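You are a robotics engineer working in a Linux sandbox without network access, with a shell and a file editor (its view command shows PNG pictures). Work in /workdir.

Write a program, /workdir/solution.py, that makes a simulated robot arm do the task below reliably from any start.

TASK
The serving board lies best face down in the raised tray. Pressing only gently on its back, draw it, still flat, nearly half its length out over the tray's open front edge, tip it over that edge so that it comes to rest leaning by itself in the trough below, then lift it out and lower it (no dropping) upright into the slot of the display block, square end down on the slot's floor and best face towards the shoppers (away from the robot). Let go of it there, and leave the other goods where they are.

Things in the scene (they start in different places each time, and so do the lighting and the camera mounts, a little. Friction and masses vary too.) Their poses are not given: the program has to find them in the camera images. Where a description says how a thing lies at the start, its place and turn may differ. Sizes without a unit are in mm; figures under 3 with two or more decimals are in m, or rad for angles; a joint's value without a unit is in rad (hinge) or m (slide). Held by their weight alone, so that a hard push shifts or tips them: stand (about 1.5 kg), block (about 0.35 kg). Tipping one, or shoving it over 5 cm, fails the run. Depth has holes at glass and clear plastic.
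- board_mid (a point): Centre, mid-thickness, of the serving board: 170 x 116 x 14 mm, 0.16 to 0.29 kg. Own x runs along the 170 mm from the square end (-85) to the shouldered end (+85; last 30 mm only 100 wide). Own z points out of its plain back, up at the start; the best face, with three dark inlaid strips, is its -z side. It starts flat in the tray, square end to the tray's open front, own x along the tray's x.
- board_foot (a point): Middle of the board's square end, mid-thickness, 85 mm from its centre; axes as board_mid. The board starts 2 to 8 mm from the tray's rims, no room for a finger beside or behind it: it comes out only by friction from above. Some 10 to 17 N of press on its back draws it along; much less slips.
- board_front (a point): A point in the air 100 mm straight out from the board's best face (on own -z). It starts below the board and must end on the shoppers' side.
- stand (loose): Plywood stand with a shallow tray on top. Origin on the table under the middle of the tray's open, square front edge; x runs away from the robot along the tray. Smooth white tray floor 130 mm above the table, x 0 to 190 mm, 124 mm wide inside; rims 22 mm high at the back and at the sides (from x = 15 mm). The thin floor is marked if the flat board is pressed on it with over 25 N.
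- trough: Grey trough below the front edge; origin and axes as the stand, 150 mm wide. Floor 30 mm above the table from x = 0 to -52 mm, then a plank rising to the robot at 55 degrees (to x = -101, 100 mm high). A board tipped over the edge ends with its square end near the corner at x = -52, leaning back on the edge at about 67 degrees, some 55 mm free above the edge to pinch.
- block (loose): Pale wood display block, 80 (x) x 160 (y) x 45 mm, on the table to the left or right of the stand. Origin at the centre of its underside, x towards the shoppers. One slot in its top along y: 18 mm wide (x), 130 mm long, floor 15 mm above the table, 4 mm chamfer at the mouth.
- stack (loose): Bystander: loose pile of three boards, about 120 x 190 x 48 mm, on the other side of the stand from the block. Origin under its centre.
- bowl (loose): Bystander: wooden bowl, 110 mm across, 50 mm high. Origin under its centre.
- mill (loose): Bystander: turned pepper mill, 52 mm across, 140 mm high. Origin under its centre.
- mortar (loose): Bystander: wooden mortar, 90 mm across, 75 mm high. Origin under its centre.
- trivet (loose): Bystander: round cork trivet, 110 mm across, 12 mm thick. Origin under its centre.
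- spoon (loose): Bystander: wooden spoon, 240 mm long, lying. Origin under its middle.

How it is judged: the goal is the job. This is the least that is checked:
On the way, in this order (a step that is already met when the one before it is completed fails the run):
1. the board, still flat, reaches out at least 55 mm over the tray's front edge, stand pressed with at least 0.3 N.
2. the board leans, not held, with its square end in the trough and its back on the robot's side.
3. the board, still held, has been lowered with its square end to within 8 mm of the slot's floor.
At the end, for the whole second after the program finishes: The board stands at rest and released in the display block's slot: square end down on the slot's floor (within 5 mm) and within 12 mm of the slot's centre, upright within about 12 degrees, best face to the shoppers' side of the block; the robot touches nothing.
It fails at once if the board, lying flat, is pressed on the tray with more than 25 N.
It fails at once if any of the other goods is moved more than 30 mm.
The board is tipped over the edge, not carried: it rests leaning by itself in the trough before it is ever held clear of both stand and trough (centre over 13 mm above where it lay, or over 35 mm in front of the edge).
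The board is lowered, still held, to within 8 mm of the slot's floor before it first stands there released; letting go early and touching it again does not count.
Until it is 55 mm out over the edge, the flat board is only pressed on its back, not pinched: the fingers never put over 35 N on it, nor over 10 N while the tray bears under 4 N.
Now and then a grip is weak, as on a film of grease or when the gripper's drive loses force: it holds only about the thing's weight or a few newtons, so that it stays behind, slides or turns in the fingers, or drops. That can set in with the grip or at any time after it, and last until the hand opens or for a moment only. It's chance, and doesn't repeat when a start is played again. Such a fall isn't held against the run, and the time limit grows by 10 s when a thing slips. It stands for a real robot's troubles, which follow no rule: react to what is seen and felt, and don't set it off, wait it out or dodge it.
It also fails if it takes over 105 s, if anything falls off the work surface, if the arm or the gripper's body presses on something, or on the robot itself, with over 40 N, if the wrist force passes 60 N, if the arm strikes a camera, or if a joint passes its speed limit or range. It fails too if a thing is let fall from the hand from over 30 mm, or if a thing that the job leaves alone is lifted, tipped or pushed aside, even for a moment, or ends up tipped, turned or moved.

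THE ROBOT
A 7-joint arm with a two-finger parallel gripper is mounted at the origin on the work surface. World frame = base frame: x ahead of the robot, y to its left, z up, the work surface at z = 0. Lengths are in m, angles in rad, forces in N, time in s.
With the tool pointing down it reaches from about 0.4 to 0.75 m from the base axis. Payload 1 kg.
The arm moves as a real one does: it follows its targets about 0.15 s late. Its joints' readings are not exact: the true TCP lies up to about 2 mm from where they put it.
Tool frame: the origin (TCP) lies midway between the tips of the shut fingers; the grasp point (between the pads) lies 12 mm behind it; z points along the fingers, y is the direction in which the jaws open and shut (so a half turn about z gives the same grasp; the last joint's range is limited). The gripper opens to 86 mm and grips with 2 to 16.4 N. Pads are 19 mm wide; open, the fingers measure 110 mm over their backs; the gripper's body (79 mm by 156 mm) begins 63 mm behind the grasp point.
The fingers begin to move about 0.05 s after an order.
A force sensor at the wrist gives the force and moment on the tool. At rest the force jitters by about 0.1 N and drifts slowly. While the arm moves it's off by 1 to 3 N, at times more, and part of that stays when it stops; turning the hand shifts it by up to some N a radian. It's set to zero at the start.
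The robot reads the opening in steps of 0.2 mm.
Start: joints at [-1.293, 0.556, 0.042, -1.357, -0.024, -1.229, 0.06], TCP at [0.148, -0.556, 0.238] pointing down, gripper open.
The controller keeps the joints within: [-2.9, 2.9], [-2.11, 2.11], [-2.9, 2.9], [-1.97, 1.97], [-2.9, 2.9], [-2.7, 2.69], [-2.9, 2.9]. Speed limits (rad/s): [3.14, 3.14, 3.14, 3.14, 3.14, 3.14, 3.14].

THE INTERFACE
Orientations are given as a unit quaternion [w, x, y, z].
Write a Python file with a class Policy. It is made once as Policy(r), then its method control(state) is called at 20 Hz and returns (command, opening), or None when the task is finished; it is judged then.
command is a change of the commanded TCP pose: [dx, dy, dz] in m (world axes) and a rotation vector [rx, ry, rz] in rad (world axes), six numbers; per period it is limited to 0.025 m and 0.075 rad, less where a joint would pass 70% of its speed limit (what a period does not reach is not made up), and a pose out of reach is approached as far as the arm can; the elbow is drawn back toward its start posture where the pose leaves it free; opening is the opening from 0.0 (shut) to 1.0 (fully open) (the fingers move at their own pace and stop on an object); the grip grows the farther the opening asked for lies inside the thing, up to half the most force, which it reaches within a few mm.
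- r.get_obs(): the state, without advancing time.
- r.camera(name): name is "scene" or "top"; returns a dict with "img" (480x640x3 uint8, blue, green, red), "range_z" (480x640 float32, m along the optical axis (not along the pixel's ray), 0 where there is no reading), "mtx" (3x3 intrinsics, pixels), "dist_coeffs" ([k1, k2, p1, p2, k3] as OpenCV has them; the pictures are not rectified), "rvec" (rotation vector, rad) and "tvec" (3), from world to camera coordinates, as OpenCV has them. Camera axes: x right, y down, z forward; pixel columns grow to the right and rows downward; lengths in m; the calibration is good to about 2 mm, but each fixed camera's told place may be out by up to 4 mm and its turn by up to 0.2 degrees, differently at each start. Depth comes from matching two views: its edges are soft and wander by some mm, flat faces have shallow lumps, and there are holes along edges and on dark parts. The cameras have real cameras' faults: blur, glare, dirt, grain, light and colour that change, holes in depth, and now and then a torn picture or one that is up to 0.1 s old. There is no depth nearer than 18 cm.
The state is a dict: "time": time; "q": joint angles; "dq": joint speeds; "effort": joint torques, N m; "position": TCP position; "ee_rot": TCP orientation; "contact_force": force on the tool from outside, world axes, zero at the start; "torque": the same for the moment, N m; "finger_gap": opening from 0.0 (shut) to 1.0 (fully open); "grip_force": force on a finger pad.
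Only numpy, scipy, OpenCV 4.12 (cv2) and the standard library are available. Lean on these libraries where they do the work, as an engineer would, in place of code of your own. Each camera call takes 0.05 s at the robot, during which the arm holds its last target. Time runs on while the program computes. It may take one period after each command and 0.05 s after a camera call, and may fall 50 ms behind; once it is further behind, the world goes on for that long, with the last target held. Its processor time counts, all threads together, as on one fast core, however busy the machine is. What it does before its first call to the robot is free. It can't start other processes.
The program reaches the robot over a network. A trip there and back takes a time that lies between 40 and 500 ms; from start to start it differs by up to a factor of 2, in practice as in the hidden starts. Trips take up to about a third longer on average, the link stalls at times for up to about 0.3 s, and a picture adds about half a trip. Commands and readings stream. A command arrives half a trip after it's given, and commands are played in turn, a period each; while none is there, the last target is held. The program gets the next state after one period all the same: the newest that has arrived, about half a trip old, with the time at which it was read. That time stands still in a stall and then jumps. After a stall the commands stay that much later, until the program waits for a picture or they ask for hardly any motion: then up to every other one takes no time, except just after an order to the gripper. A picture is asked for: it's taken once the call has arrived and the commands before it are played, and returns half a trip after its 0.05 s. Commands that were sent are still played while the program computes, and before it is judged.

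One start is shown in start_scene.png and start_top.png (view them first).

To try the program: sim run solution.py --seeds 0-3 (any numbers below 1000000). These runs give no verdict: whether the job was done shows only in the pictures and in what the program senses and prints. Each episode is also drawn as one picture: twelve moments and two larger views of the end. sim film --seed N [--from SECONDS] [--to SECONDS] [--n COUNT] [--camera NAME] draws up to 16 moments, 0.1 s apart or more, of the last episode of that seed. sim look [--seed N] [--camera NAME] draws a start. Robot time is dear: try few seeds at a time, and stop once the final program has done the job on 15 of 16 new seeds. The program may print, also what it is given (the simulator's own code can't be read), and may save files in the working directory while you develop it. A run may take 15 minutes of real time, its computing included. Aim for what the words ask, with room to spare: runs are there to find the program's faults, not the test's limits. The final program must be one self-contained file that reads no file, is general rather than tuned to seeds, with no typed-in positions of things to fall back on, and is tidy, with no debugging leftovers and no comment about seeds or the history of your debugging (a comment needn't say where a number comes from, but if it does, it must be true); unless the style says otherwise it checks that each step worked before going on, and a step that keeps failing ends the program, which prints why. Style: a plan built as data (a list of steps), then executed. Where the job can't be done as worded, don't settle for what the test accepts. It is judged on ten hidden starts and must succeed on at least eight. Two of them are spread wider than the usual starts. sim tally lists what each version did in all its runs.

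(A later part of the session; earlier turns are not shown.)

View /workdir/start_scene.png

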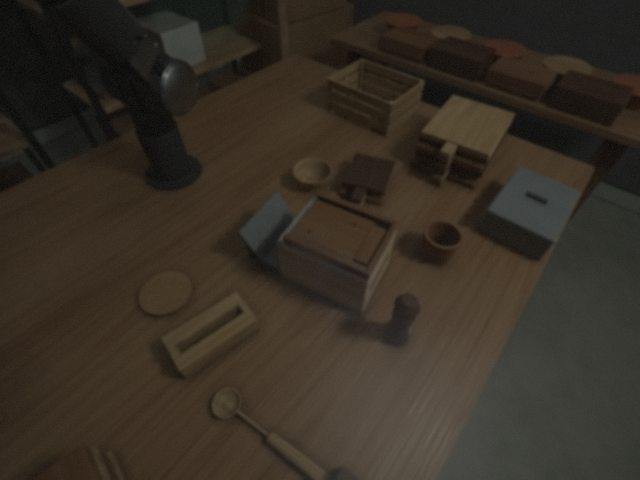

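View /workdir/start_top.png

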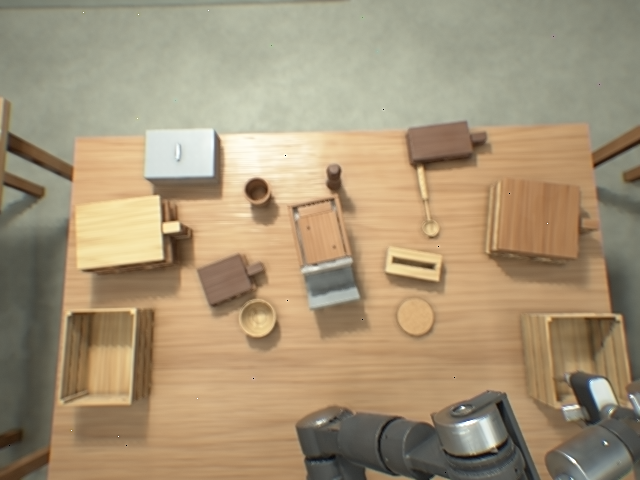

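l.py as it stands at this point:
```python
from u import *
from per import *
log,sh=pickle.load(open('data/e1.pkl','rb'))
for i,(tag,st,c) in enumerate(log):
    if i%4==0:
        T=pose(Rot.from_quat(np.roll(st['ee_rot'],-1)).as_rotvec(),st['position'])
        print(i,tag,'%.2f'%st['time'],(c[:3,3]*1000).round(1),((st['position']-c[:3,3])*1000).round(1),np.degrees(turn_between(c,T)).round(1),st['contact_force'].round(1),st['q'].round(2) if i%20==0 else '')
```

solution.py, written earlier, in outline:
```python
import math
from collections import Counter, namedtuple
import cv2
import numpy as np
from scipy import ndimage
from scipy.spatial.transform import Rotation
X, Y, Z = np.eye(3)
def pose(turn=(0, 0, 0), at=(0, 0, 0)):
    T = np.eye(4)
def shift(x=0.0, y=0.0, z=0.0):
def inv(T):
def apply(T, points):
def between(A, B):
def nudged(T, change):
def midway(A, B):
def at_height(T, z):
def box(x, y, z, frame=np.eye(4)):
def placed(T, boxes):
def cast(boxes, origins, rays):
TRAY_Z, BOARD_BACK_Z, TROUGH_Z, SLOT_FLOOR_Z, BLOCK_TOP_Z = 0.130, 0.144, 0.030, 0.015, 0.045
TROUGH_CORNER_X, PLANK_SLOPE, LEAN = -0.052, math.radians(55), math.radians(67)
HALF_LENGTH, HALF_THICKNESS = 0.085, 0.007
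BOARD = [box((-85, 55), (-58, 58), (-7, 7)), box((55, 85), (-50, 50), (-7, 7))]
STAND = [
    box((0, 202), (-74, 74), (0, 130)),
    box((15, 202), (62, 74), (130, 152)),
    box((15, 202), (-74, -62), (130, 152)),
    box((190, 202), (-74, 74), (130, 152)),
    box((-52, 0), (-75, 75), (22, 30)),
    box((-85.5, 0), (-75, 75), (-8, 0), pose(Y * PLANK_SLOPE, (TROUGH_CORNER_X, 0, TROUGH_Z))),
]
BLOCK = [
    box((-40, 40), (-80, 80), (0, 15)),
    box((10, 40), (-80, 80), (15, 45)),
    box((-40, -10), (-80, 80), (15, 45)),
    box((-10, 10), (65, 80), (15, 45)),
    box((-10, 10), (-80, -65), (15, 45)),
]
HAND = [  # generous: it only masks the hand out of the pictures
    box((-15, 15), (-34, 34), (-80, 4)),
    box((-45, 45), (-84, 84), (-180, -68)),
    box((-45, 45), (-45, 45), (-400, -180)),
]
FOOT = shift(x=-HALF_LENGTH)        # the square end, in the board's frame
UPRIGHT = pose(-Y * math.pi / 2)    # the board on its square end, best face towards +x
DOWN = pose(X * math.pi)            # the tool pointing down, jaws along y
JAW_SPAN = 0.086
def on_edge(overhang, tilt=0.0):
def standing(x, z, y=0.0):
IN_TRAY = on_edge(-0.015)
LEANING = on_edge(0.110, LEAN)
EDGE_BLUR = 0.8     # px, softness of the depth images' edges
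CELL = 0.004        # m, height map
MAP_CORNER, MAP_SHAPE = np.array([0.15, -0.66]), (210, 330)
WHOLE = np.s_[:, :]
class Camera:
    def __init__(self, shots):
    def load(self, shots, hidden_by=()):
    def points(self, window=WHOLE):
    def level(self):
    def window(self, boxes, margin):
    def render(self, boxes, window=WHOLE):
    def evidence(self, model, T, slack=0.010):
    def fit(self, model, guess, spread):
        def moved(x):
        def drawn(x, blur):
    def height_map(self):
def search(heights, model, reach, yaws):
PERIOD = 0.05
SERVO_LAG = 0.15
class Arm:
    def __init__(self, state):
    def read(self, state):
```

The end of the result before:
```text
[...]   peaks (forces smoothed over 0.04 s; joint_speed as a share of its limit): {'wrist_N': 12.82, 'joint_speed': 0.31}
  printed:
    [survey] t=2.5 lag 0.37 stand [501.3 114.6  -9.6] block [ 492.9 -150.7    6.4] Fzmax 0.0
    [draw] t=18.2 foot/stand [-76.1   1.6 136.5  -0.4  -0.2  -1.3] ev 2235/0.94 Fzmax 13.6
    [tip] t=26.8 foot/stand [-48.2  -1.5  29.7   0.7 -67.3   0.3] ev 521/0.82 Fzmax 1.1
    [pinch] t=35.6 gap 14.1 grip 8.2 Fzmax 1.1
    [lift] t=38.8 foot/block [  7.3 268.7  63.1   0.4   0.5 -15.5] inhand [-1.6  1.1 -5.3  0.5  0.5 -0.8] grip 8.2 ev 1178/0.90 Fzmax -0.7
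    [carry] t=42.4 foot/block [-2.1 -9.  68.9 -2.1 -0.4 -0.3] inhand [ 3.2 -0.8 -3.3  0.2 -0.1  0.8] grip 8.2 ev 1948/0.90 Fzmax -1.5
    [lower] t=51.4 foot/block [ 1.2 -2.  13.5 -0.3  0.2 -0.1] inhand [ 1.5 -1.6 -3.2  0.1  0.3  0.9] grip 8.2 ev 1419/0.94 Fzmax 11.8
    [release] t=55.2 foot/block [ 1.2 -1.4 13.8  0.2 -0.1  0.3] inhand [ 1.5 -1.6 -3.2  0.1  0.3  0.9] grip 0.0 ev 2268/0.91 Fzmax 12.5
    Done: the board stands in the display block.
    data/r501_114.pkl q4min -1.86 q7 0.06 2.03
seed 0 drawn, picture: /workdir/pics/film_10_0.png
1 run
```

View /workdir/pics/film_10_0.png

```bash
cd /workdir; cat > l.py <<'E'
import sys,pickle,numpy as np
from solution import *
np.set_printoptions(precision=1,suppress=True,linewidth=200)
D=pickle.load(open('data/%s.pkl'%sys.argv[1],'rb'));tags=sys.argv[2].split(',');k=int(sys.argv[3])
t0,t1=(map(float,sys.argv[4:6])) if len(sys.argv)>4 else (0,999)
for i,(tag,st,c,o) in enumerate(D['log']):
    if i%k==0 and tag in tags and t0<=st['time']<=t1:
        T=pose(Rotation.from_quat(np.roll(st['ee_rot'],-1)).as_rotvec(),st['position'])
        F=D['block'] if tag in('lower','release') else D['stand']
        print(tag,'%.2f'%st['time'],apply(inv(F),st['position'])*1000,between(T,c)[:3]@F[:3,:3]*1000,np.degrees(between(T,c)[3:]),'F',st['contact_force']@F[:3,:3],'M',st['torque']@F[:3,:3]*100,'gap %.1f g %.1f'%(st['finger_gap']*86,st['grip_force']))
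E
python3 l.py r501_114 draw,tip,pinch,lift,carry,lower,release 6; sim film --seed 0 --from 21.5 --to 24.5
```

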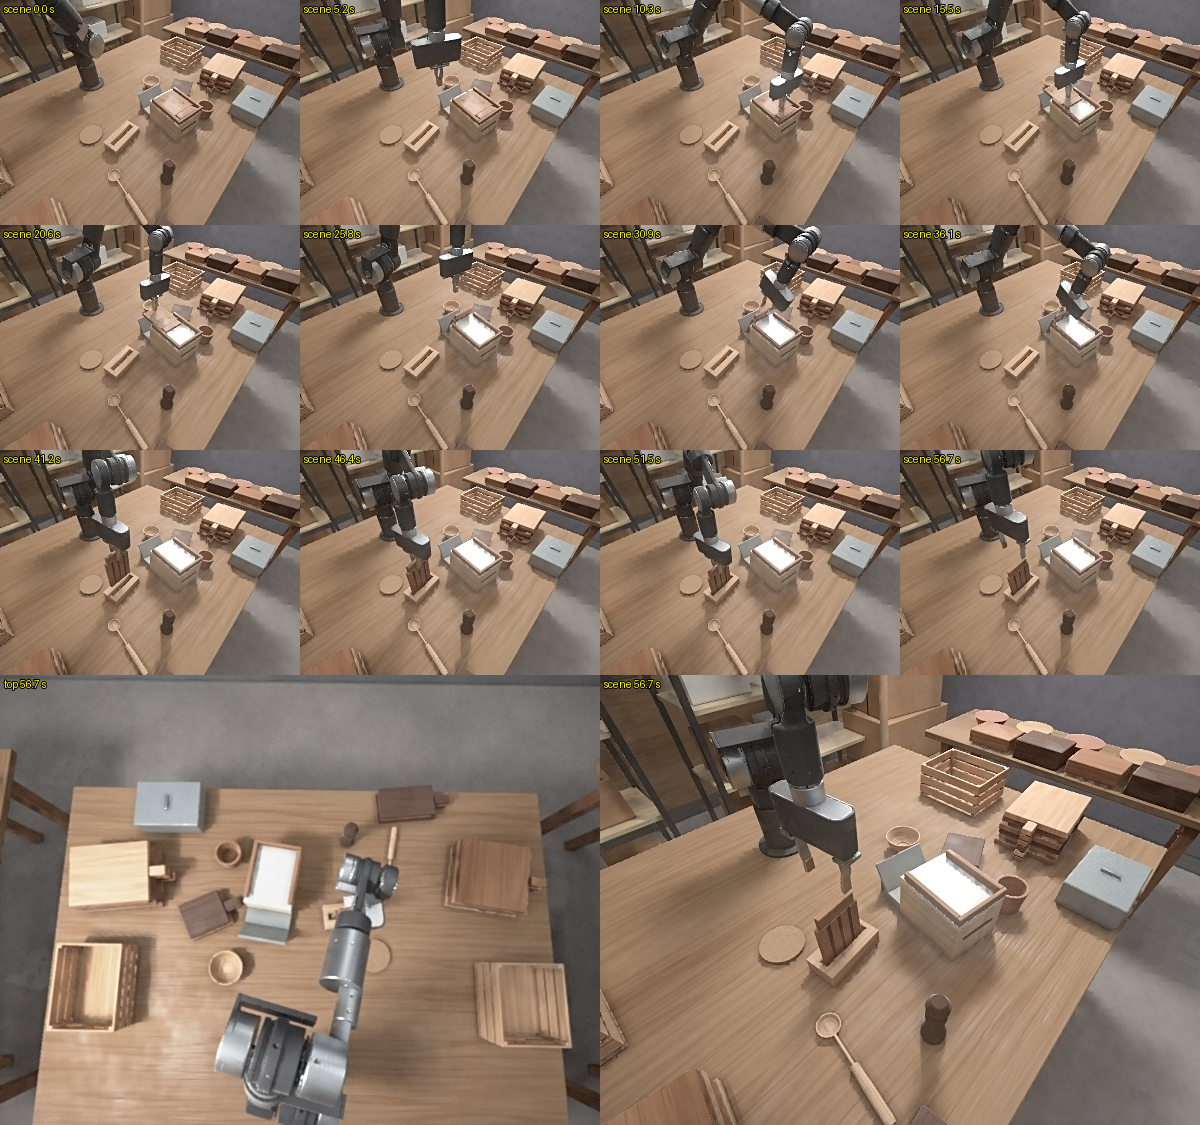

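```text
draw 6.08 [134.2  -2.7 294.8] [ 0.8  2.7 -5.3] [ 0.3  0.6 -0.1] F [-2.9 -0.9 -0.3] M [-0.9 11.1  2.8] gap 0.5 g 0.0
draw 6.38 [135.3  -3.8 293.3] [ -0.3   3.8 -24.6] [0.2 0.5 0. ] F [-2.8 -1.5 -0. ] M [-1.9 10.1  2.4] gap 0.5 g 0.0
draw 6.67 [137.4  -3.5 282.8] [ -2.4   3.5 -53.5] [0.1 0.8 0.1] F [-2.7 -1.8  0.7] M [-3.6 10.9  2. ] gap 0.5 g 0.0
draw 6.94 [136.   -3.5 250.3] [ -1.    3.5 -63.2] [0.2 0.5 0. ] F [-2.9 -1.6  0.3] M [-3.7  9.9  2. ] gap 0.5 g 0.0
draw 7.28 [135.9  -3.4 203.1] [ -0.9   3.4 -44.7] [0.2 0.5 0. ] F [-2.9 -1.9 -0.5] M [-3.8 10.4  2. ] gap 0.5 g 0.0
draw 7.57 [135.5  -3.6 169.2] [ -0.5   3.6 -15.2] [0.2 0.4 0. ] F [-2.7 -1.5 -0.5] M [-3.6 10.3  1.6] gap 0.5 g 0.0
draw 7.88 [135.5  -3.7 157.5] [-0.5  3.7 -3.5] [0.2 0.5 0. ] F [-2.7 -1.9  0.3] M [-3.3  9.6  2.3] gap 0.5 g 0.0
draw 8.16 [133.8  -4.2 155.9] [ 1.4  5.5 -4.1] [ 0.3  0.4 -0. ] F [-2.9 -1.7  0. ] M [-3.4  9.3  2. ] gap 0.5 g 0.0
draw 8.46 [134.9  -3.2 155.3] [ 0.6  6.  -5.7] [0.3 0.5 0. ] F [-2.9 -1.6  0.1] M [-3.1 10.1  2.5] gap 0.5 g 0.0
draw 8.78 [135.8  -1.2 153.1] [-0.5  4.9 -5.1] [0.3 0.6 0. ] F [-2.6 -1.5 -0.2] M [-3.3 10.1  2.2] gap 0.5 g 0.0
draw 9.07 [135.8  -0.3 151.4] [-0.8  4.2 -4.2] [0.2 0.6 0. ] F [-2.9 -1.8  0.1] M [-4.8  9.9  2.4] gap 0.5 g 0.0
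draw 9.36 [135.5   0.1 150.4] [-0.7  3.7 -4. ] [0.2 0.5 0. ] F [-2.9 -1.5 -0. ] M [-3.6 10.2  1.9] gap 0.5 g 0.0
draw 9.68 [135.4   0.2 149.8] [-0.8  3.6 -4.7] [0.2 0.5 0. ] F [-2.7 -1.8  0. ] M [-4.6  9.9  2.7] gap 0.5 g 0.0
draw 9.98 [135.2   0.1 148.5] [-0.7  3.6 -4.7] [0.2 0.5 0. ] F [-2.9 -1.7 -0. ] M [-4.1  9.8  1.1] gap 0.5 g 0.0
draw 10.29 [135.    0.  147.2] [-0.6  3.7 -4.7] [0.2 0.5 0. ] F [-2.7 -2.   0. ] M [-3.4  9.7  2.7] gap 0.5 g 0.0
draw 10.58 [135.   0. 146.] [-0.5  3.7 -4.7] [0.2 0.5 0. ] F [-2.8 -1.7  0. ] M [-3.9 10.1  1.9] gap 0.5 g 0.0
draw 10.87 [135.   -0.  144.8] [-0.5  3.7 -4.8] [0.2 0.5 0. ] F [-2.8 -1.7  0.1] M [-3.2  9.7  2.6] gap 0.5 g 0.0
draw 11.19 [135.   -0.  144.2] [-1.7  3.7 -5.2] [0.2 0.5 0. ] F [-3.9 -1.6  3. ] M [-4.  30.1  3.2] gap 0.5 g 1.5
draw 11.47 [135.4   0.  144.1] [-6.6  3.7 -5.7] [0.2 0.6 0. ] F [-4.8 -1.9  6.3] M [-4.7 51.8  2.3] gap 0.5 g 3.3
draw 11.78 [136.2   0.3 144.1] [-13.5   3.4  -6. ] [0.3 1.  0.1] F [-3.9 -2.1 11.7] M [-11.7  41.    3.6] gap 0.5 g 5.9
draw 12.08 [135.8   0.3 144.1] [-21.1   3.3  -6.1] [0.3 1.7 0.1] F [ 0.5 -1.8 10.9] M [ -4.1 -49.3   3.7] gap 0.5 g 5.5
draw 12.39 [128.2   0.5 144.1] [-22.5   3.   -6.3] [0.2 1.7 0.1] F [ 0.1 -1.6 10.7] M [ -3.7 -46.    2.4] gap 0.5 g 5.4
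draw 12.66 [120.4   0.6 144.1] [-23.7   2.8  -6.4] [0.2 1.7 0.1] F [ 0.5 -1.6 11.3] M [ -3.8 -48.2   2.6] gap 0.5 g 5.5
draw 12.98 [110.9   0.7 144.1] [-23.2   2.5  -6.6] [0.2 1.7 0. ] F [ 0.3 -1.8 11.3] M [ -3.3 -48.1   1.7] gap 0.5 g 5.6
draw 13.28 [102.    0.7 144.1] [-23.4   2.4  -6.7] [ 0.2  1.7 -0. ] F [ 0.2 -1.9 11. ] M [ -4.1 -48.9   2.2] gap 0.5 g 5.6
draw 13.57 [ 93.5   0.6 144.1] [-23.8   2.3  -6.8] [ 0.2  1.7 -0. ] F [ 0.4 -1.8 11.1] M [ -2.9 -49.    2.4] gap 0.5 g 5.7
draw 13.88 [ 84.4   0.6 144.1] [-23.7   2.1  -6.9] [ 0.2  1.8 -0.1] F [ 0.2 -1.8 11.2] M [ -2.4 -49.7   1.5] gap 0.5 g 5.8
draw 14.16 [ 76.3   0.6 144. ] [-24.6   2.   -7. ] [ 0.2  1.8 -0.1] F [ 0.4 -1.4 11.7] M [ -2.7 -50.1   1.7] gap 0.5 g 5.8
draw 14.47 [ 66.9   0.6 144. ] [-23.7   1.9  -7.1] [ 0.2  1.8 -0.1] F [ 0.5 -1.7 11.7] M [ -2.9 -50.2   1.8] gap 0.5 g 5.8
draw 14.78 [ 57.9   0.5 144. ] [-20.4   1.8  -7.2] [ 0.2  1.8 -0.1] F [ 0.3 -1.6 12. ] M [ -3.3 -51.2   2.1] gap 0.5 g 5.9
draw 15.08 [ 51.4   0.5 144. ] [-17.    1.7  -7.3] [ 0.2  1.8 -0.2] F [ 0.1 -1.4 11.9] M [ -3.  -50.4   1.7] gap 0.5 g 5.9
draw 15.38 [ 47.5   0.5 144. ] [-14.7   1.6  -7.3] [ 0.2  1.8 -0.1] F [ 0.3 -1.8 11.8] M [ -3. -51.   2.] gap 0.5 g 6.0
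draw 15.67 [ 45.5   0.4 144. ] [-9.7  1.2 -3.8] [ 0.1  1.8 -0.1] F [ 0.6 -1.6 11.9] M [ -2.  -52.7   1.4] gap 0.5 g 6.1
draw 15.96 [ 44.9   0.4 144. ] [-1.5  0.4  4.4] [-0.   1.5 -0.1] F [ 0.3 -1.3 11.6] M [  3.3 -49.6   2.8] gap 0.5 g 5.9
draw 16.27 [ 39.3  -0.6 144.6] [7.4 1.1 9. ] [ 0.1 -0.  -0.2] F [-3.4 -2.2 -0.3] M [-4.9 14.9  2.2] gap 0.5 g 0.0
draw 16.58 [ 46.4  -3.  153.8] [ 0.3  3.4 46.9] [0.2 0.4 0.1] F [-2.8 -1.6 -0. ] M [-3.2  9.3  2.1] gap 0.5 g 0.0
draw 16.88 [ 47.4  -5.3 183.4] [-0.7  5.8 46.6] [0.3 0.4 0.2] F [-2.  -1.9 -0.1] M [-5.8  9.9  1.6] gap 0.5 g 0.0
draw 17.18 [ 48.5  -4.8 229.3] [-1.8  5.3  0.7] [0.2 0.8 0.1] F [-2.9 -1.6  1. ] M [-5.   9.9  2.5] gap 0.5 g 0.0
tip 18.38 [ 47.2  -3.4 233. ] [-26.1   3.7  -3. ] [0.2 0.5 0. ] F [-3.1 -1.6 -0.1] M [-4.3  9.4  1.3] gap 0.5 g 0.0
tip 18.76 [ 42.   -4.1 234.2] [-76.7   4.1  -4.2] [0.2 0.7 0.1] F [-2.1 -2.   0.5] M [-6.5  4.9  1.4] gap 0.5 g 0.0
tip 19.07 [-10.8  -2.3 235. ] [-41.2   2.3  -8.6] [ 0.2  0.7 -0.2] F [-3.5 -2.  -0.6] M [-3.8 11.   2. ] gap 0.5 g 0.0
tip 19.34 [-46.4  -2.2 235.7] [ -5.6   2.2 -46.4] [ 0.2  0.7 -0.2] F [-3.5 -1.7 -0.4] M [-3.1 15.3  1.9] gap 0.5 g 0.0
tip 19.67 [-50.4  -3.4 212.8] [ -1.6   3.4 -55.9] [0.1 0.8 0.1] F [-3.3 -1.4 -0.8] M [-4.1 11.3  1.4] gap 0.5 g 0.0
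tip 19.96 [-50.8  -3.3 173.3] [ -1.2   3.3 -17.3] [0.1 0.7 0.1] F [-2.8 -1.8  0.2] M [-3.9  9.5  2. ] gap 0.5 g 0.0
tip 20.28 [-51.   -3.5 160. ] [-1.1  3.7 -4.3] [0.2 0.6 0.1] F [-3.  -1.9  0.1] M [-4.   9.7  2. ] gap 0.5 g 0.0
tip 20.57 [-51.5  -3.7 159.2] [-0.9  5.3 -4.9] [0.3 0.7 0.1] F [-2.5 -1.7  0. ] M [-3.6 10.   1.9] gap 0.5 g 0.0
tip 20.88 [-52.5  -3.  157.2] [ 0.2  6.  -3.8] [0.3 0.6 0.1] F [-2.7 -1.9  0.2] M [-2.8 10.8  2.4] gap 0.5 g 0.0
tip 21.18 [-53.   -1.8 155.9] [ 0.8  5.3 -4.1] [0.3 0.4 0. ] F [-2.9 -1.7  0.2] M [-3.1  9.8  2.3] gap 0.5 g 0.0
tip 21.47 [-52.   -0.5 156.2] [ -0.1   4.3 -13.4] [0.2 0.5 0. ] F [-3.  -1.7 -0. ] M [-2.8 10.   2. ] gap 0.5 g 0.0
tip 21.77 [-49.4   1.3 151. ] [ -3.1   2.5 -17.2] [0.1 0.7 0. ] F [-2.6 -1.   0.5] M [-2.9  9.3  2.7] gap 0.5 g 0.0
tip 22.07 [-51.4   0.6 140.8] [ -1.8   2.8 -15.9] [0.2 0.6 0. ] F [-3.3 -1.7  0.6] M [-1.4 16.5  1.8] gap 0.5 g 0.2
tip 22.38 [-52.3  -0.1 131.5] [ -0.9   3.4 -11.2] [0.2 0.5 0. ] F [-2.9 -1.   0.4] M [ 0.3 14.4  2.9] gap 0.5 g 0.1
tip 22.68 [-52.8  -0.5 125.4] [ -0.2   4.  -14. ] [0.2 0.4 0. ] F [-2.9 -2.1 -0.3] M [-4.1  9.9  1.5] gap 0.5 g 0.0
tip 22.98 [-52.5  -0.3 120.1] [ -0.2   3.9 -17.8] [0.2 0.4 0. ] F [-3.1 -1.5  0. ] M [-4.1  9.   1.3] gap 0.5 g 0.0
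tip 23.26 [-52.3  -0.2 111.7] [ -0.2   3.9 -18.3] [0.2 0.4 0. ] F [-3.  -1.6  0.2] M [-3.2 10.6  2.2] gap 0.5 g 0.0
tip 23.58 [-52.1  -0.  101.9] [ -0.3   3.8 -16.1] [0.2 0.5 0. ] F [-2.4 -1.4 -0.1] M [-4.7  9.5  1.8] gap 0.5 g 0.0
tip 23.88 [-52.    0.1  93.2] [-0.5  3.7 -7.3] [0.2 0.5 0. ] F [-2.8 -1.6  0.7] M [-5.   8.9  2.6] gap 0.5 g 0.0
tip 24.06 [-52.2  -0.1  89.1] [-0.2  3.8 12.4] [0.2 0.4 0. ] F [-2.9 -1.7 -0.3] M [-4.7 10.1  2.2] gap 0.5 g 0.0
tip 24.45 [-52.  -0.  89.] [-0.4  3.8 60. ] [0.2 0.5 0. ] F [-2.6 -1.7 -0. ] M [-4.4  9.9  1.4] gap 0.5 g 0.0
tip 24.77 [-54.4  -0.3 110. ] [ 1.9  4.1 96.1] [0.2 0.1 0.1] F [-3.2 -1.9 -0.3] M [-2.4  8.2  1.5] gap 0.5 g 0.0
tip 25.07 [-54.1  -0.1 160.6] [ 1.6  3.8 89.1] [0.1 0.2 0.1] F [-2.3 -1.4 -0.2] M [-4.2  8.6  1.7] gap 0.5 g 0.0
tip 25.38 [-53.9  -0.4 217.8] [ 1.4  4.1 42.2] [0.1 0.2 0.1] F [-3.2 -1.8  0.4] M [-3.7  9.6  1.7] gap 0.5 g 0.0
tip 25.68 [-53.4  -1.3 255.9] [0.9 5.  4.1] [0.2 0.4 0.2] F [-3.2 -1.6  0.5] M [-3.7 10.1  2.5] gap 0.5 g 0.0
pinch 26.92 [-52.  -0. 263.] [ 4.9  3.5 -4.7] [-0.7  1.7 -5.3] F [-2.9 -1.7 -0.1] M [-4.5 10.4  2.6] gap 0.5 g 0.0
pinch 27.39 [-51.8   0.  263.7] [18.4  2.5 -9.6] [ -2.9   4.8 -18.5] F [-3.1 -1.6 -0.5] M [-4.3 11.   2.3] gap 17.3 g 0.0
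pinch 27.70 [-44.    0.7 263.7] [ 29.    0.7 -15.1] [ -4.9   7.7 -29.9] F [-2.7 -1.5 -0. ] M [-2.7  8.   1.6] gap 37.9 g 0.0
pinch 28.00 [-29.1  -0.1 259. ] [ 33.7   0.2 -16.4] [ -5.4   8.7 -35.2] F [-2.  -0.7  0.3] M [1.8 1.9 0.8] gap 38.1 g 0.0
pinch 28.30 [-10.6   0.4 252.4] [ 32.5  -1.4 -15.1] [ -5.2   8.1 -33.9] F [-1.8  0.4  0.3] M [ 6.3 -5.6  0.2] gap 38.1 g 0.0
pinch 28.42 [ -2.9  -0.1 249.7] [ 36.   -1.6 -15.9] [ -5.8   8.9 -37.5] F [-2.  -0.2  0.7] M [ 6.5 -9.2  0.3] gap 38.1 g 0.0
pinch 28.89 [ 24.   -5.9 241.1] [  9.8   4.  -12.4] [ -1.5   3.2 -13.6] F [ 0.3 -0.4  0. ] M [  1.3 -19.4   0.4] gap 38.1 g 0.0
pinch 29.18 [ 34.4  -6.7 237.6] [-10.4   4.8 -32.2] [ 0.2  0.9 -3.6] F [ 1.3 -0.4 -0.5] M [  2.  -25.2  -0. ] gap 38.1 g 0.0
pinch 29.49 [ 36.3  -4.4 232. ] [-12.2   2.6 -26.6] [ 0.3  0.2 -0.3] F [1.  0.3 0.8] M [  0.8 -25.2   0.2] gap 38.1 g 0.0
pinch 29.81 [ 24.8  -4.8 207.7] [-0.8  3.3 -2.7] [ 0.5 -0.5 -0.2] F [ 0.9  0.4 -0.5] M [  2.5 -26.3  -0.2] gap 38.1 g 0.0
pinch 30.09 [ 24.8  -5.5 208.4] [-1.1  5.4 -4.5] [ 0.7 -0.3 -0.2] F [ 1.2 -0.1 -0.5] M [  0.8 -26.6   1. ] gap 38.1 g 0.0
pinch 30.40 [ 24.5  -5.2 208.1] [-1.   5.8 -4.8] [ 0.7 -0.3 -0.2] F [ 1.2 -0.1 -0.4] M [  1.  -26.7   0.1] gap 38.1 g 0.0
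pinch 30.71 [ 24.1  -3.8 206.9] [-0.7  5.3 -4.3] [ 0.6 -0.3 -0.2] F [ 1.  -0.1 -0.5] M [  0.9 -26.3  -0.6] gap 38.1 g 0.0
pinch 31.02 [ 24.   -3.  206.3] [-2.8  4.9 -9.3] [ 0.6 -0.2 -0.2] F [ 1.1 -0.1 -0.4] M [ -0.2 -26.5   0.5] gap 38.1 g 0.0
pinch 31.30 [ 23.9  -2.3 205.7] [ -6.    4.5 -17. ] [ 0.5 -0.2 -0.2] F [ 1.  -0.1 -0.1] M [  0.9 -27.5  -0.2] gap 38.1 g 0.0
pinch 31.61 [ 21.5  -1.8 199.6] [ -7.1   4.1 -19.2] [ 0.5 -0.2 -0.2] F [ 1.1  0.1 -0.2] M [  0.3 -25.6  -0.4] gap 38.1 g 0.0
pinch 31.82 [ 19.2  -1.6 193.9] [ -7.7   3.8 -20.4] [ 0.4 -0.2 -0.2] F [ 1.5  0.1 -0.2] M [  0.2 -26.3   0.4] gap 38.1 g 0.0
pinch 32.22 [ 14.7  -1.5 182.8] [ -6.1   3.6 -16.3] [ 0.4 -0.2 -0.2] F [ 1.2 -0.1 -0.4] M [  0.2 -26.7   0.5] gap 38.1 g 0.0
pinch 32.51 [ 12.1  -1.4 176.5] [ -7.    3.4 -18.3] [ 0.4 -0.2 -0.2] F [ 1.2  0.1 -0.4] M [  0.2 -27.2   0.4] gap 38.1 g 0.0
pinch 32.80 [  9.1  -1.6 169.6] [ -7.5   3.5 -19.6] [ 0.4 -0.2 -0.2] F [ 1.1 -0.2 -0.4] M [  0.7 -27.6   0.5] gap 38.1 g 0.0
pinch 33.12 [  5.6  -1.7 161.3] [ -6.2   3.6 -16.9] [ 0.4 -0.1 -0.2] F [ 1.3  0.2 -0.3] M [  1.1 -27.7   0.1] gap 38.1 g 0.0
pinch 33.42 [  2.3  -1.7 153.9] [-2.9  3.6 -9.4] [ 0.4 -0.  -0.2] F [ 1.1 -0.3 -0.4] M [  0.5 -26.6   0.9] gap 38.1 g 0.0
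pinch 33.72 [  0.4  -1.7 149.1] [-0.5  3.6 -3.6] [ 0.4  0.  -0.2] F [ 1.4  0.1 -0.4] M [  1.1 -27.8   0.8] gap 38.1 g 0.0
pinch 34.00 [ -0.1  -1.8 147.7] [0.9 3.7 0.1] [ 0.4 -0.1 -0.2] F [ 1.3 -0.3 -0.1] M [ -0.1 -26.5   0.8] gap 38.1 g 0.0
pinch 34.30 [ -0.2  -2.  147.7] [2.  4.  2.5] [ 0.5 -0.2 -0.2] F [ 1.1 -0.2 -0.5] M [  1.1 -26.9   0.4] gap 38.1 g 0.0
pinch 34.59 [  0.1  -2.3 149.4] [2.1 4.3 1.6] [ 0.5 -0.4 -0.2] F [ 1.  -0.3 -0.3] M [  0.7 -26.6  -0.1] gap 38.1 g 0.0
pinch 34.92 [  1.9  -2.  151.6] [ 0.4  4.  -0.6] [ 0.5 -0.4 -0.2] F [ 1.4 -0.1 -0.4] M [  0.2 -27.9   1.2] gap 38.1 g 0.0
pinch 35.22 [ -0.7  -2.  153.7] [ 2.9  4.  -2.7] [ 0.5 -0.8 -0.2] F [-3.5 -1.1 -0.8] M [-18.1  48.5  -2.5] gap 14.1 g 8.2
pinch 35.51 [  1.5  -1.9 153.9] [ 0.8  3.9 -2.9] [ 0.5 -0.4 -0.2] F [-2.8 -0.4 -0.7] M [-11.1  52.2  -2.1] gap 14.1 g 8.2
lift 35.77 [  2.2  -1.9 154. ] [0.  3.9 3. ] [ 0.5 -0.3 -0.2] F [-2.9 -0.4 -0.9] M [-15.1  57.6  -1. ] gap 14.1 g 8.2
lift 36.09 [  2.5  -1.9 154.1] [-1.9  3.8  6.4] [ 0.3 -1.2 -0.2] F [-3.6 -0.7 -1.1] M [-16.8  60.6   0.5] gap 14.1 g 8.2
lift 36.42 [  4.7  -1.2 160.3] [-14.5   2.6  10.1] [-1.  -6.8 -0.3] F [-1.5 -0.1 -2. ] M [ 0.1  5.8 -5.6] gap 14.1 g 8.2
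lift 36.71 [  5.1  -1.1 164.7] [-29.    1.8  18.9] [ -2.6 -13.5  -0.4] F [ 1.4 -0.3 -3. ] M [  0.1 -46.    0.2] gap 14.1 g 8.1
lift 37.02 [ -7.   -1.2 175.9] [-27.4   1.2  17.5] [ -2.5 -13.3  -0.5] F [ 2.1 -0.  -2.2] M [  0.3 -32.7   0.3] gap 14.1 g 8.2
lift 37.30 [-20.8  -1.3 189.5] [-15.2   1.3   5.5] [-1.1 -6.8 -0.3] F [ 1.4 -0.4 -2.4] M [ -0.2 -16.2   0.5] gap 14.1 g 8.2
carry 37.62 [-32.2  -1.7 200.1] [-3.8  0.9 -5.1] [ 0.  -0.8 -0.1] F [ 1.2 -0.2 -2.1] M [ 1.1 -4.9  0.5] gap 14.1 g 8.2
carry 39.21 [-35.6  -3.8 198. ] [ -1.7 -29.5  -2.6] [ 0.3 -0.3 -0.1] F [ 1.2  0.1 -2. ] M [ 2.1 -4.5  0.4] gap 14.1 g 8.2
carry 39.51 [-37.9 -22.5 194.7] [ -1.5 -67.3   1.2] [ 0.2 -0.8 -0.5] F [ 0.6  0.1 -2.7] M [ 4.6 -0.8  0.1] gap 14.1 g 8.2
carry 39.79 [-38.3 -72.  197.6] [ -3.  -66.3  -1.2] [ 0.1 -0.5 -0.2] F [ 0.5 -0.6 -2.3] M [ 3.5 -3.7  0.4] gap 14.1 g 8.2
carry 40.09 [ -40.4 -126.7  198.5] [  0.5 -26.5  -1.9] [ 0.4 -0.4  0.4] F [ 1.  -0.5 -2.3] M [-1.2 -3.1  0.1] gap 14.1 g 8.2
carry 40.41 [ -41.  -153.4  199.3] [ 22.7 -34.2  -2.7] [ 0.5 -0.2  5.1] F [ 0.9  0.2 -1.9] M [ 4.9 -1.2 -0.9] gap 14.1 g 8.2
carry 40.70 [ -29.  -179.3  201.6] [ 40.7 -55.9  -5.1] [0.5 0.1 8.9] F [ 1.4 -0.9 -1.7] M [ 4.4 -0.2  0.6] gap 14.1 g 8.2
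carry 41.01 [   0.  -225.5  201.2] [ 29.9 -38.6  -4.6] [0.4 0.1 6.7] F [ 0.9  0.2 -2.2] M [ 1.5 -1.7 -0.4] gap 14.1 g 8.2
carry 41.32 [  23.6 -264.5  200.8] [ 6.8 -0.4 -4.2] [0.5 0.1 1.6] F [ 1.3  0.  -2.2] M [-1.2 -3.6  0.9] gap 14.1 g 8.2
lower 42.64 [ -6.3  -4.1 199.6] [ 1.4  3.9 -6.4] [1.  0.2 0.1] F [ 0.4 -0.2 -2.3] M [ 3.6 -1.4 -0.4] gap 14.1 g 8.2
lower 42.93 [ -5.8  -4.8 197.9] [  2.6   5.  -12.1] [1.9 0.5 0.1] F [ 0.3  0.3 -2. ] M [ 3.1 -1.5 -0.1] gap 14.1 g 8.2
lower 43.23 [ -4.3  -4.2 188.9] [ 1.1  4.3 -3.1] [ 0.7 -0.1  0. ] F [ 0.5  0.1 -2. ] M [ 0.3 -1.9  0.2] gap 14.1 g 8.2
lower 43.53 [ -3.8  -3.7 188.9] [ 0.7  4.6 -3.7] [ 0.6 -0.1  0. ] F [ 0.5 -0.  -2. ] M [ 0.5 -2.4  0.4] gap 14.1 g 8.2
lower 43.82 [ -3.6  -3.3 188.8] [ 0.7  5.7 -4.9] [ 0.8 -0.1  0.1] F [ 0.7  0.2 -1.9] M [ 1.1 -1.7 -0.3] gap 14.1 g 8.2
lower 44.11 [ -2.7  -1.8 188. ] [-0.3  4.8 -4.7] [ 0.7 -0.   0. ] F [ 0.5 -0.2 -2.2] M [ 1.3 -1.2 -0.3] gap 14.1 g 8.2
lower 44.41 [ -2.2  -1.6 187.5] [-1.1  5.4 -5.1] [0.7 0.1 0. ] F [ 0.2 -0.1 -2.2] M [-2.4 -1.5 -1. ] gap 14.1 g 8.2
lower 44.73 [ -3.5  -0.  185.8] [ 0.1  4.  -3.9] [ 0.6 -0.   0. ] F [ 0.5 -0.2 -2.1] M [-1.  -0.9 -0.7] gap 14.1 g 8.2
lower 45.00 [ -3.8   0.3 185.3] [ 0.7  3.7 -5.9] [ 0.5 -0.1  0. ] F [ 0.7  0.  -1.9] M [-1.4 -1.2  0.4] gap 14.1 g 8.2
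lower 45.33 [ -3.6   0.6 183.1] [ 0.6  3.3 -6.1] [ 0.5 -0.1 -0. ] F [ 0.5  0.2 -2.1] M [ 1.6 -2.6 -0.5] gap 14.1 g 8.2
lower 45.56 [ -3.5   0.4 181.3] [ 0.6  3.4 -6.2] [ 0.5 -0.1 -0. ] F [ 0.4 -0.2 -2. ] M [-1.2 -2.5  0.7] gap 14.1 g 8.2
lower 45.92 [ -3.2   0.4 178.5] [ 0.4  3.3 -5.9] [ 0.5 -0.1  0. ] F [ 0.4  0.3 -2.1] M [ 0.9 -2.3 -0.6] gap 14.1 g 8.2
lower 46.23 [ -3.1   0.3 176. ] [ 0.2  3.3 -5.8] [ 0.5 -0.1 -0. ] F [ 0.4  0.1 -1.9] M [ 0.  -0.8 -0.2] gap 14.1 g 8.2
lower 46.53 [ -3.    0.4 173.6] [ 0.2  3.2 -5.8] [ 0.4 -0.1 -0. ] F [ 0.3 -0.1 -2. ] M [-0.9 -2.  -0.1] gap 14.1 g 8.2
lower 46.83 [ -3.5  -0.4 171.4] [ 0.6  4.  -6.1] [ 0.5 -0.1  0.1] F [ 0.7 -0.1 -2. ] M [ 0.8 -1.9  0.5] gap 14.1 g 8.2
lower 47.10 [ -3.4  -0.3 169.2] [ 0.6  4.  -6.2] [ 0.5 -0.1  0.1] F [ 0.5  0.2 -1.7] M [-0.5 -1.3  1.3] gap 14.1 g 8.2
lower 47.43 [ -3.6  -0.6 166.9] [ 0.7  4.2 -6.3] [ 0.5 -0.1  0.1] F [ 0.7 -0.  -2. ] M [-1.1 -1.6  0.2] gap 14.1 g 8.2
lower 47.73 [ -3.4   0.  164.4] [ 0.5  3.6 -6.3] [ 0.5 -0.1  0. ] F [ 0.3  0.  -2. ] M [ 0.8 -1.5 -0.5] gap 14.1 g 8.2
lower 48.04 [ -3.3   0.  161.9] [ 0.5  3.6 -6.3] [ 0.5 -0.1 -0. ] F [ 0.6 -0.1 -1.8] M [-0.7 -1.7 -0.3] gap 14.1 g 8.2
lower 48.33 [ -3.6  -0.4 159.7] [ 0.7  4.  -6.4] [ 0.5 -0.1  0.1] F [ 0.3 -0.3 -1.8] M [-2.1 -0.9 -0.7] gap 14.1 g 8.2
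lower 48.64 [ -3.5  -0.3 157.1] [ 0.6  3.9 -6.3] [ 0.5 -0.1  0. ] F [ 0.7 -0.1 -2.1] M [ 0.1 -2.6 -0.2] gap 14.1 g 8.2
lower 48.92 [ -3.4  -0.2 154.8] [ 0.6  3.8 -6.4] [ 0.5 -0.1  0.1] F [ 0.6 -0.1 -1.8] M [ 0.1 -2.9  0.3] gap 14.1 g 8.2
lower 49.23 [ -3.3   0.2 152.4] [ 0.4  3.4 -6.4] [ 0.5 -0.1  0. ] F [ 0.4  0.2 -1.9] M [-1.4 -1.1 -0.3] gap 14.1 g 8.2
lower 49.52 [ -3.5  -0.3 150.1] [ 0.7  3.9 -6.5] [ 0.5 -0.1  0. ] F [ 0.5 -0.2 -1.6] M [-2.3 -1.5  0.3] gap 14.1 g 8.2
lower 49.83 [ -3.4  -0.2 147.5] [ 0.6  3.8 -6.3] [ 0.5 -0.1  0. ] F [ 0.6 -0.1 -1.9] M [-0.2 -1.4  0. ] gap 14.1 g 8.2
lower 50.13 [ -2.8  -0.4 146.2] [-0.   4.  -6.6] [0.5 0.  0. ] F [0.4 1.2 2.5] M [ 7.1  8.4 -2. ] gap 13.9 g 8.2
lower 50.43 [ -1.9  -0.5 146. ] [-0.9  4.1 -6.5] [ 0.6  0.1 -0. ] F [-1.3  2.  11.7] M [36.9 42.3 -1.1] gap 14.1 g 8.2
release 51.73 [ -1.1  -1.  144.9] [-1.7  4.6 -5.3] [ 0.7  0.4 -0. ] F [ 2.1 -1.  -0. ] M [ -9.5 -17.6   0.3] gap 16.2 g 0.0
release 52.02 [ -3.4  -0.2 142.1] [ 0.6  3.9 -2.5] [ 0.5 -0.1  0. ] F [ 0.6 -0.5  0.2] M [-1.  -1.9 -0.1] gap 64.1 g 0.0
release 52.29 [ -3.3   0.1 142.1] [ 0.5  3.5 -2.5] [ 0.5 -0.1 -0. ] F [ 0.4 -0.  -0. ] M [ 0.2 -2.2  0.4] gap 85.8 g 0.0
release 52.62 [ -3.8   0.  142.1] [0.9 3.6 3.5] [ 0.5 -0.1  0. ] F [ 0.5 -0.2  0. ] M [-1.2 -1.7  0.8] gap 86.0 g 0.0
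release 52.92 [ -5.6   1.  142.2] [ 2.7  2.6 29.4] [ 0.4 -0.5 -0. ] F [ 0.6 -0.3  0.3] M [-0.6 -3.9 -0.2] gap 86.0 g 0.0
release 53.22 [ -4.2   0.9 163.7] [ 1.3  2.7 42.5] [ 0.3 -0.3  0. ] F [ 1.2 -0.7  0.1] M [-0.9 -2.3 -0.4] gap 86.0 g 0.0
release 53.52 [ -3.7   0.  199.4] [ 0.9  3.6 37.2] [ 0.5 -0.1  0.1] F [ 0.5 -0.5 -0.1] M [ 0.9 -2.6  0.7] gap 86.0 g 0.0
release 53.83 [ -3.6  -0.2 231.9] [ 0.7  3.8 17.7] [ 0.5 -0.   0.1] F [ 0.2 -0.4 -0.2] M [ 0.2 -1.2  0.2] gap 86.0 g 0.0
release 54.12 [ -3.4  -0.3 250.7] [ 0.6  3.9 -1.1] [ 0.5 -0.   0.1] F [ 0.6 -0.4  0.5] M [ 0.1 -2.3 -0.7] gap 86.0 g 0.0
picture: /workdir/pics/part_0_0.png
```

View /workdir/pics/part_0_0.png

```bash
cd /workdir; cat > k.py <<'E'
import pickle,numpy as np
from solution import *
from scipy.optimize import least_squares
np.set_printoptions(precision=3,suppress=True,linewidth=200)
D=pickle.load(open('data/r501_114.pkl','rb'));L=[l[1] for l in D['log']][::12]
def fk(q,p):
    T=np.eye(4)
    for k,ax in enumerate((Z,Y,Z,-Y,Z,-Y,Z)): T=T@shift(*p[3*k:3*k+3])@pose(ax*q[k])
    return T@shift(z=p[21])
p0=np.zeros(22);p0[[5,11,17,21]]=.3,.4,.4,.3
r=least_squares(lambda p:np.r_[np.ravel([fk(s['q'],p)[:3,3]-s['position'] for s in L]),1e-3*(p-p0)],p0);print(r.x,abs(r.fun).max())
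p=r.x
for tilt in (0,.1,.2):
 for z in (.09,.15,.2,.26,.3):
  def f(v):
    T=fk([0,v[0],0,-1.97,0,v[1],0],p);return [T[2,3]-z,T[0,2]+tilt]
  v=least_squares(f,[.3,-.8]).x;T=fk([0,v[0],0,-1.97,0,v[1],0],p);print(tilt,z,np.hypot(*T[:2,3]))
E
python3 k.py
```

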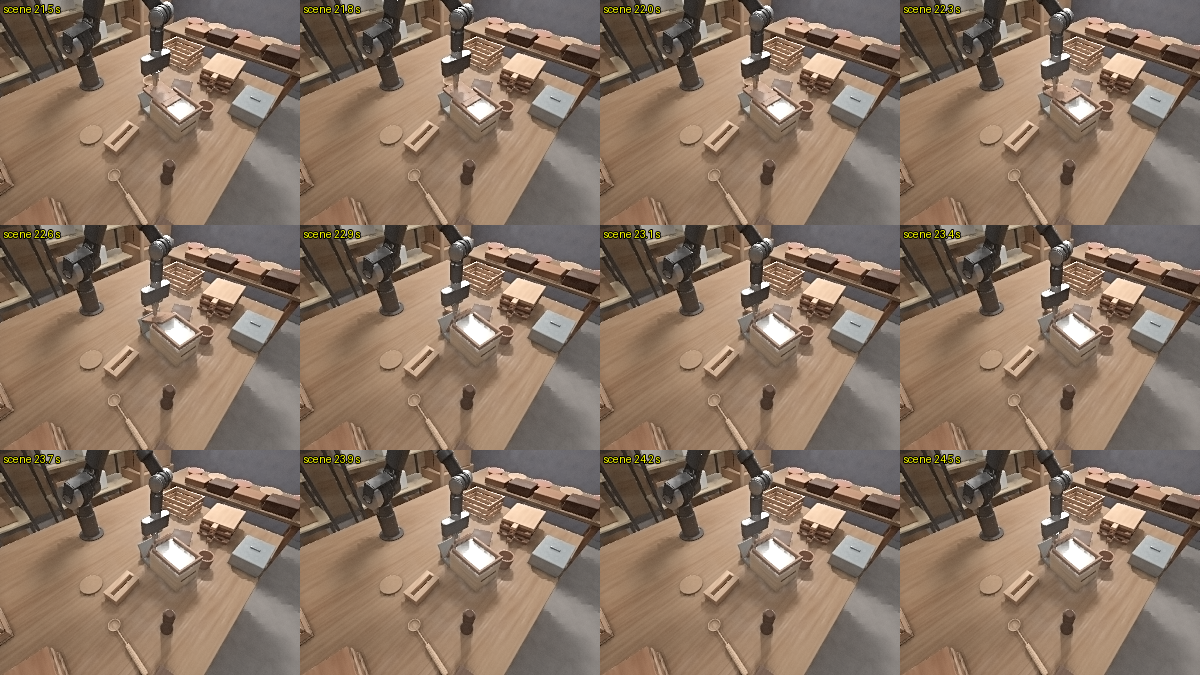

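```text
[ 0.     0.    -0.009 -0.     0.047  0.291  0.     0.047  0.027 -0.    -0.036  0.427  0.    -0.036 -0.024 -0.    -0.023  0.376 -0.    -0.023  0.005  0.305] 4.7139922019562334e-05
0 0.09 0.43827062653549315
0 0.15 0.417660090064054
0 0.2 0.392732680208458
0 0.26 0.35128018306001046
0 0.3 0.314383480122175
0.1 0.09 0.40780990845071013
0.1 0.15 0.38744724230421373
0.1 0.2 0.36276569698648736
0.1 0.26 0.32169843979015994
0.1 0.3 0.2851659555329864
0.2 0.09 0.3781554813828997
0.2 0.15 0.35852879661918063
0.2 0.2 0.33457026938526574
0.2 0.26 0.29462121999873153
0.2 0.3 0.2591284449246332
```

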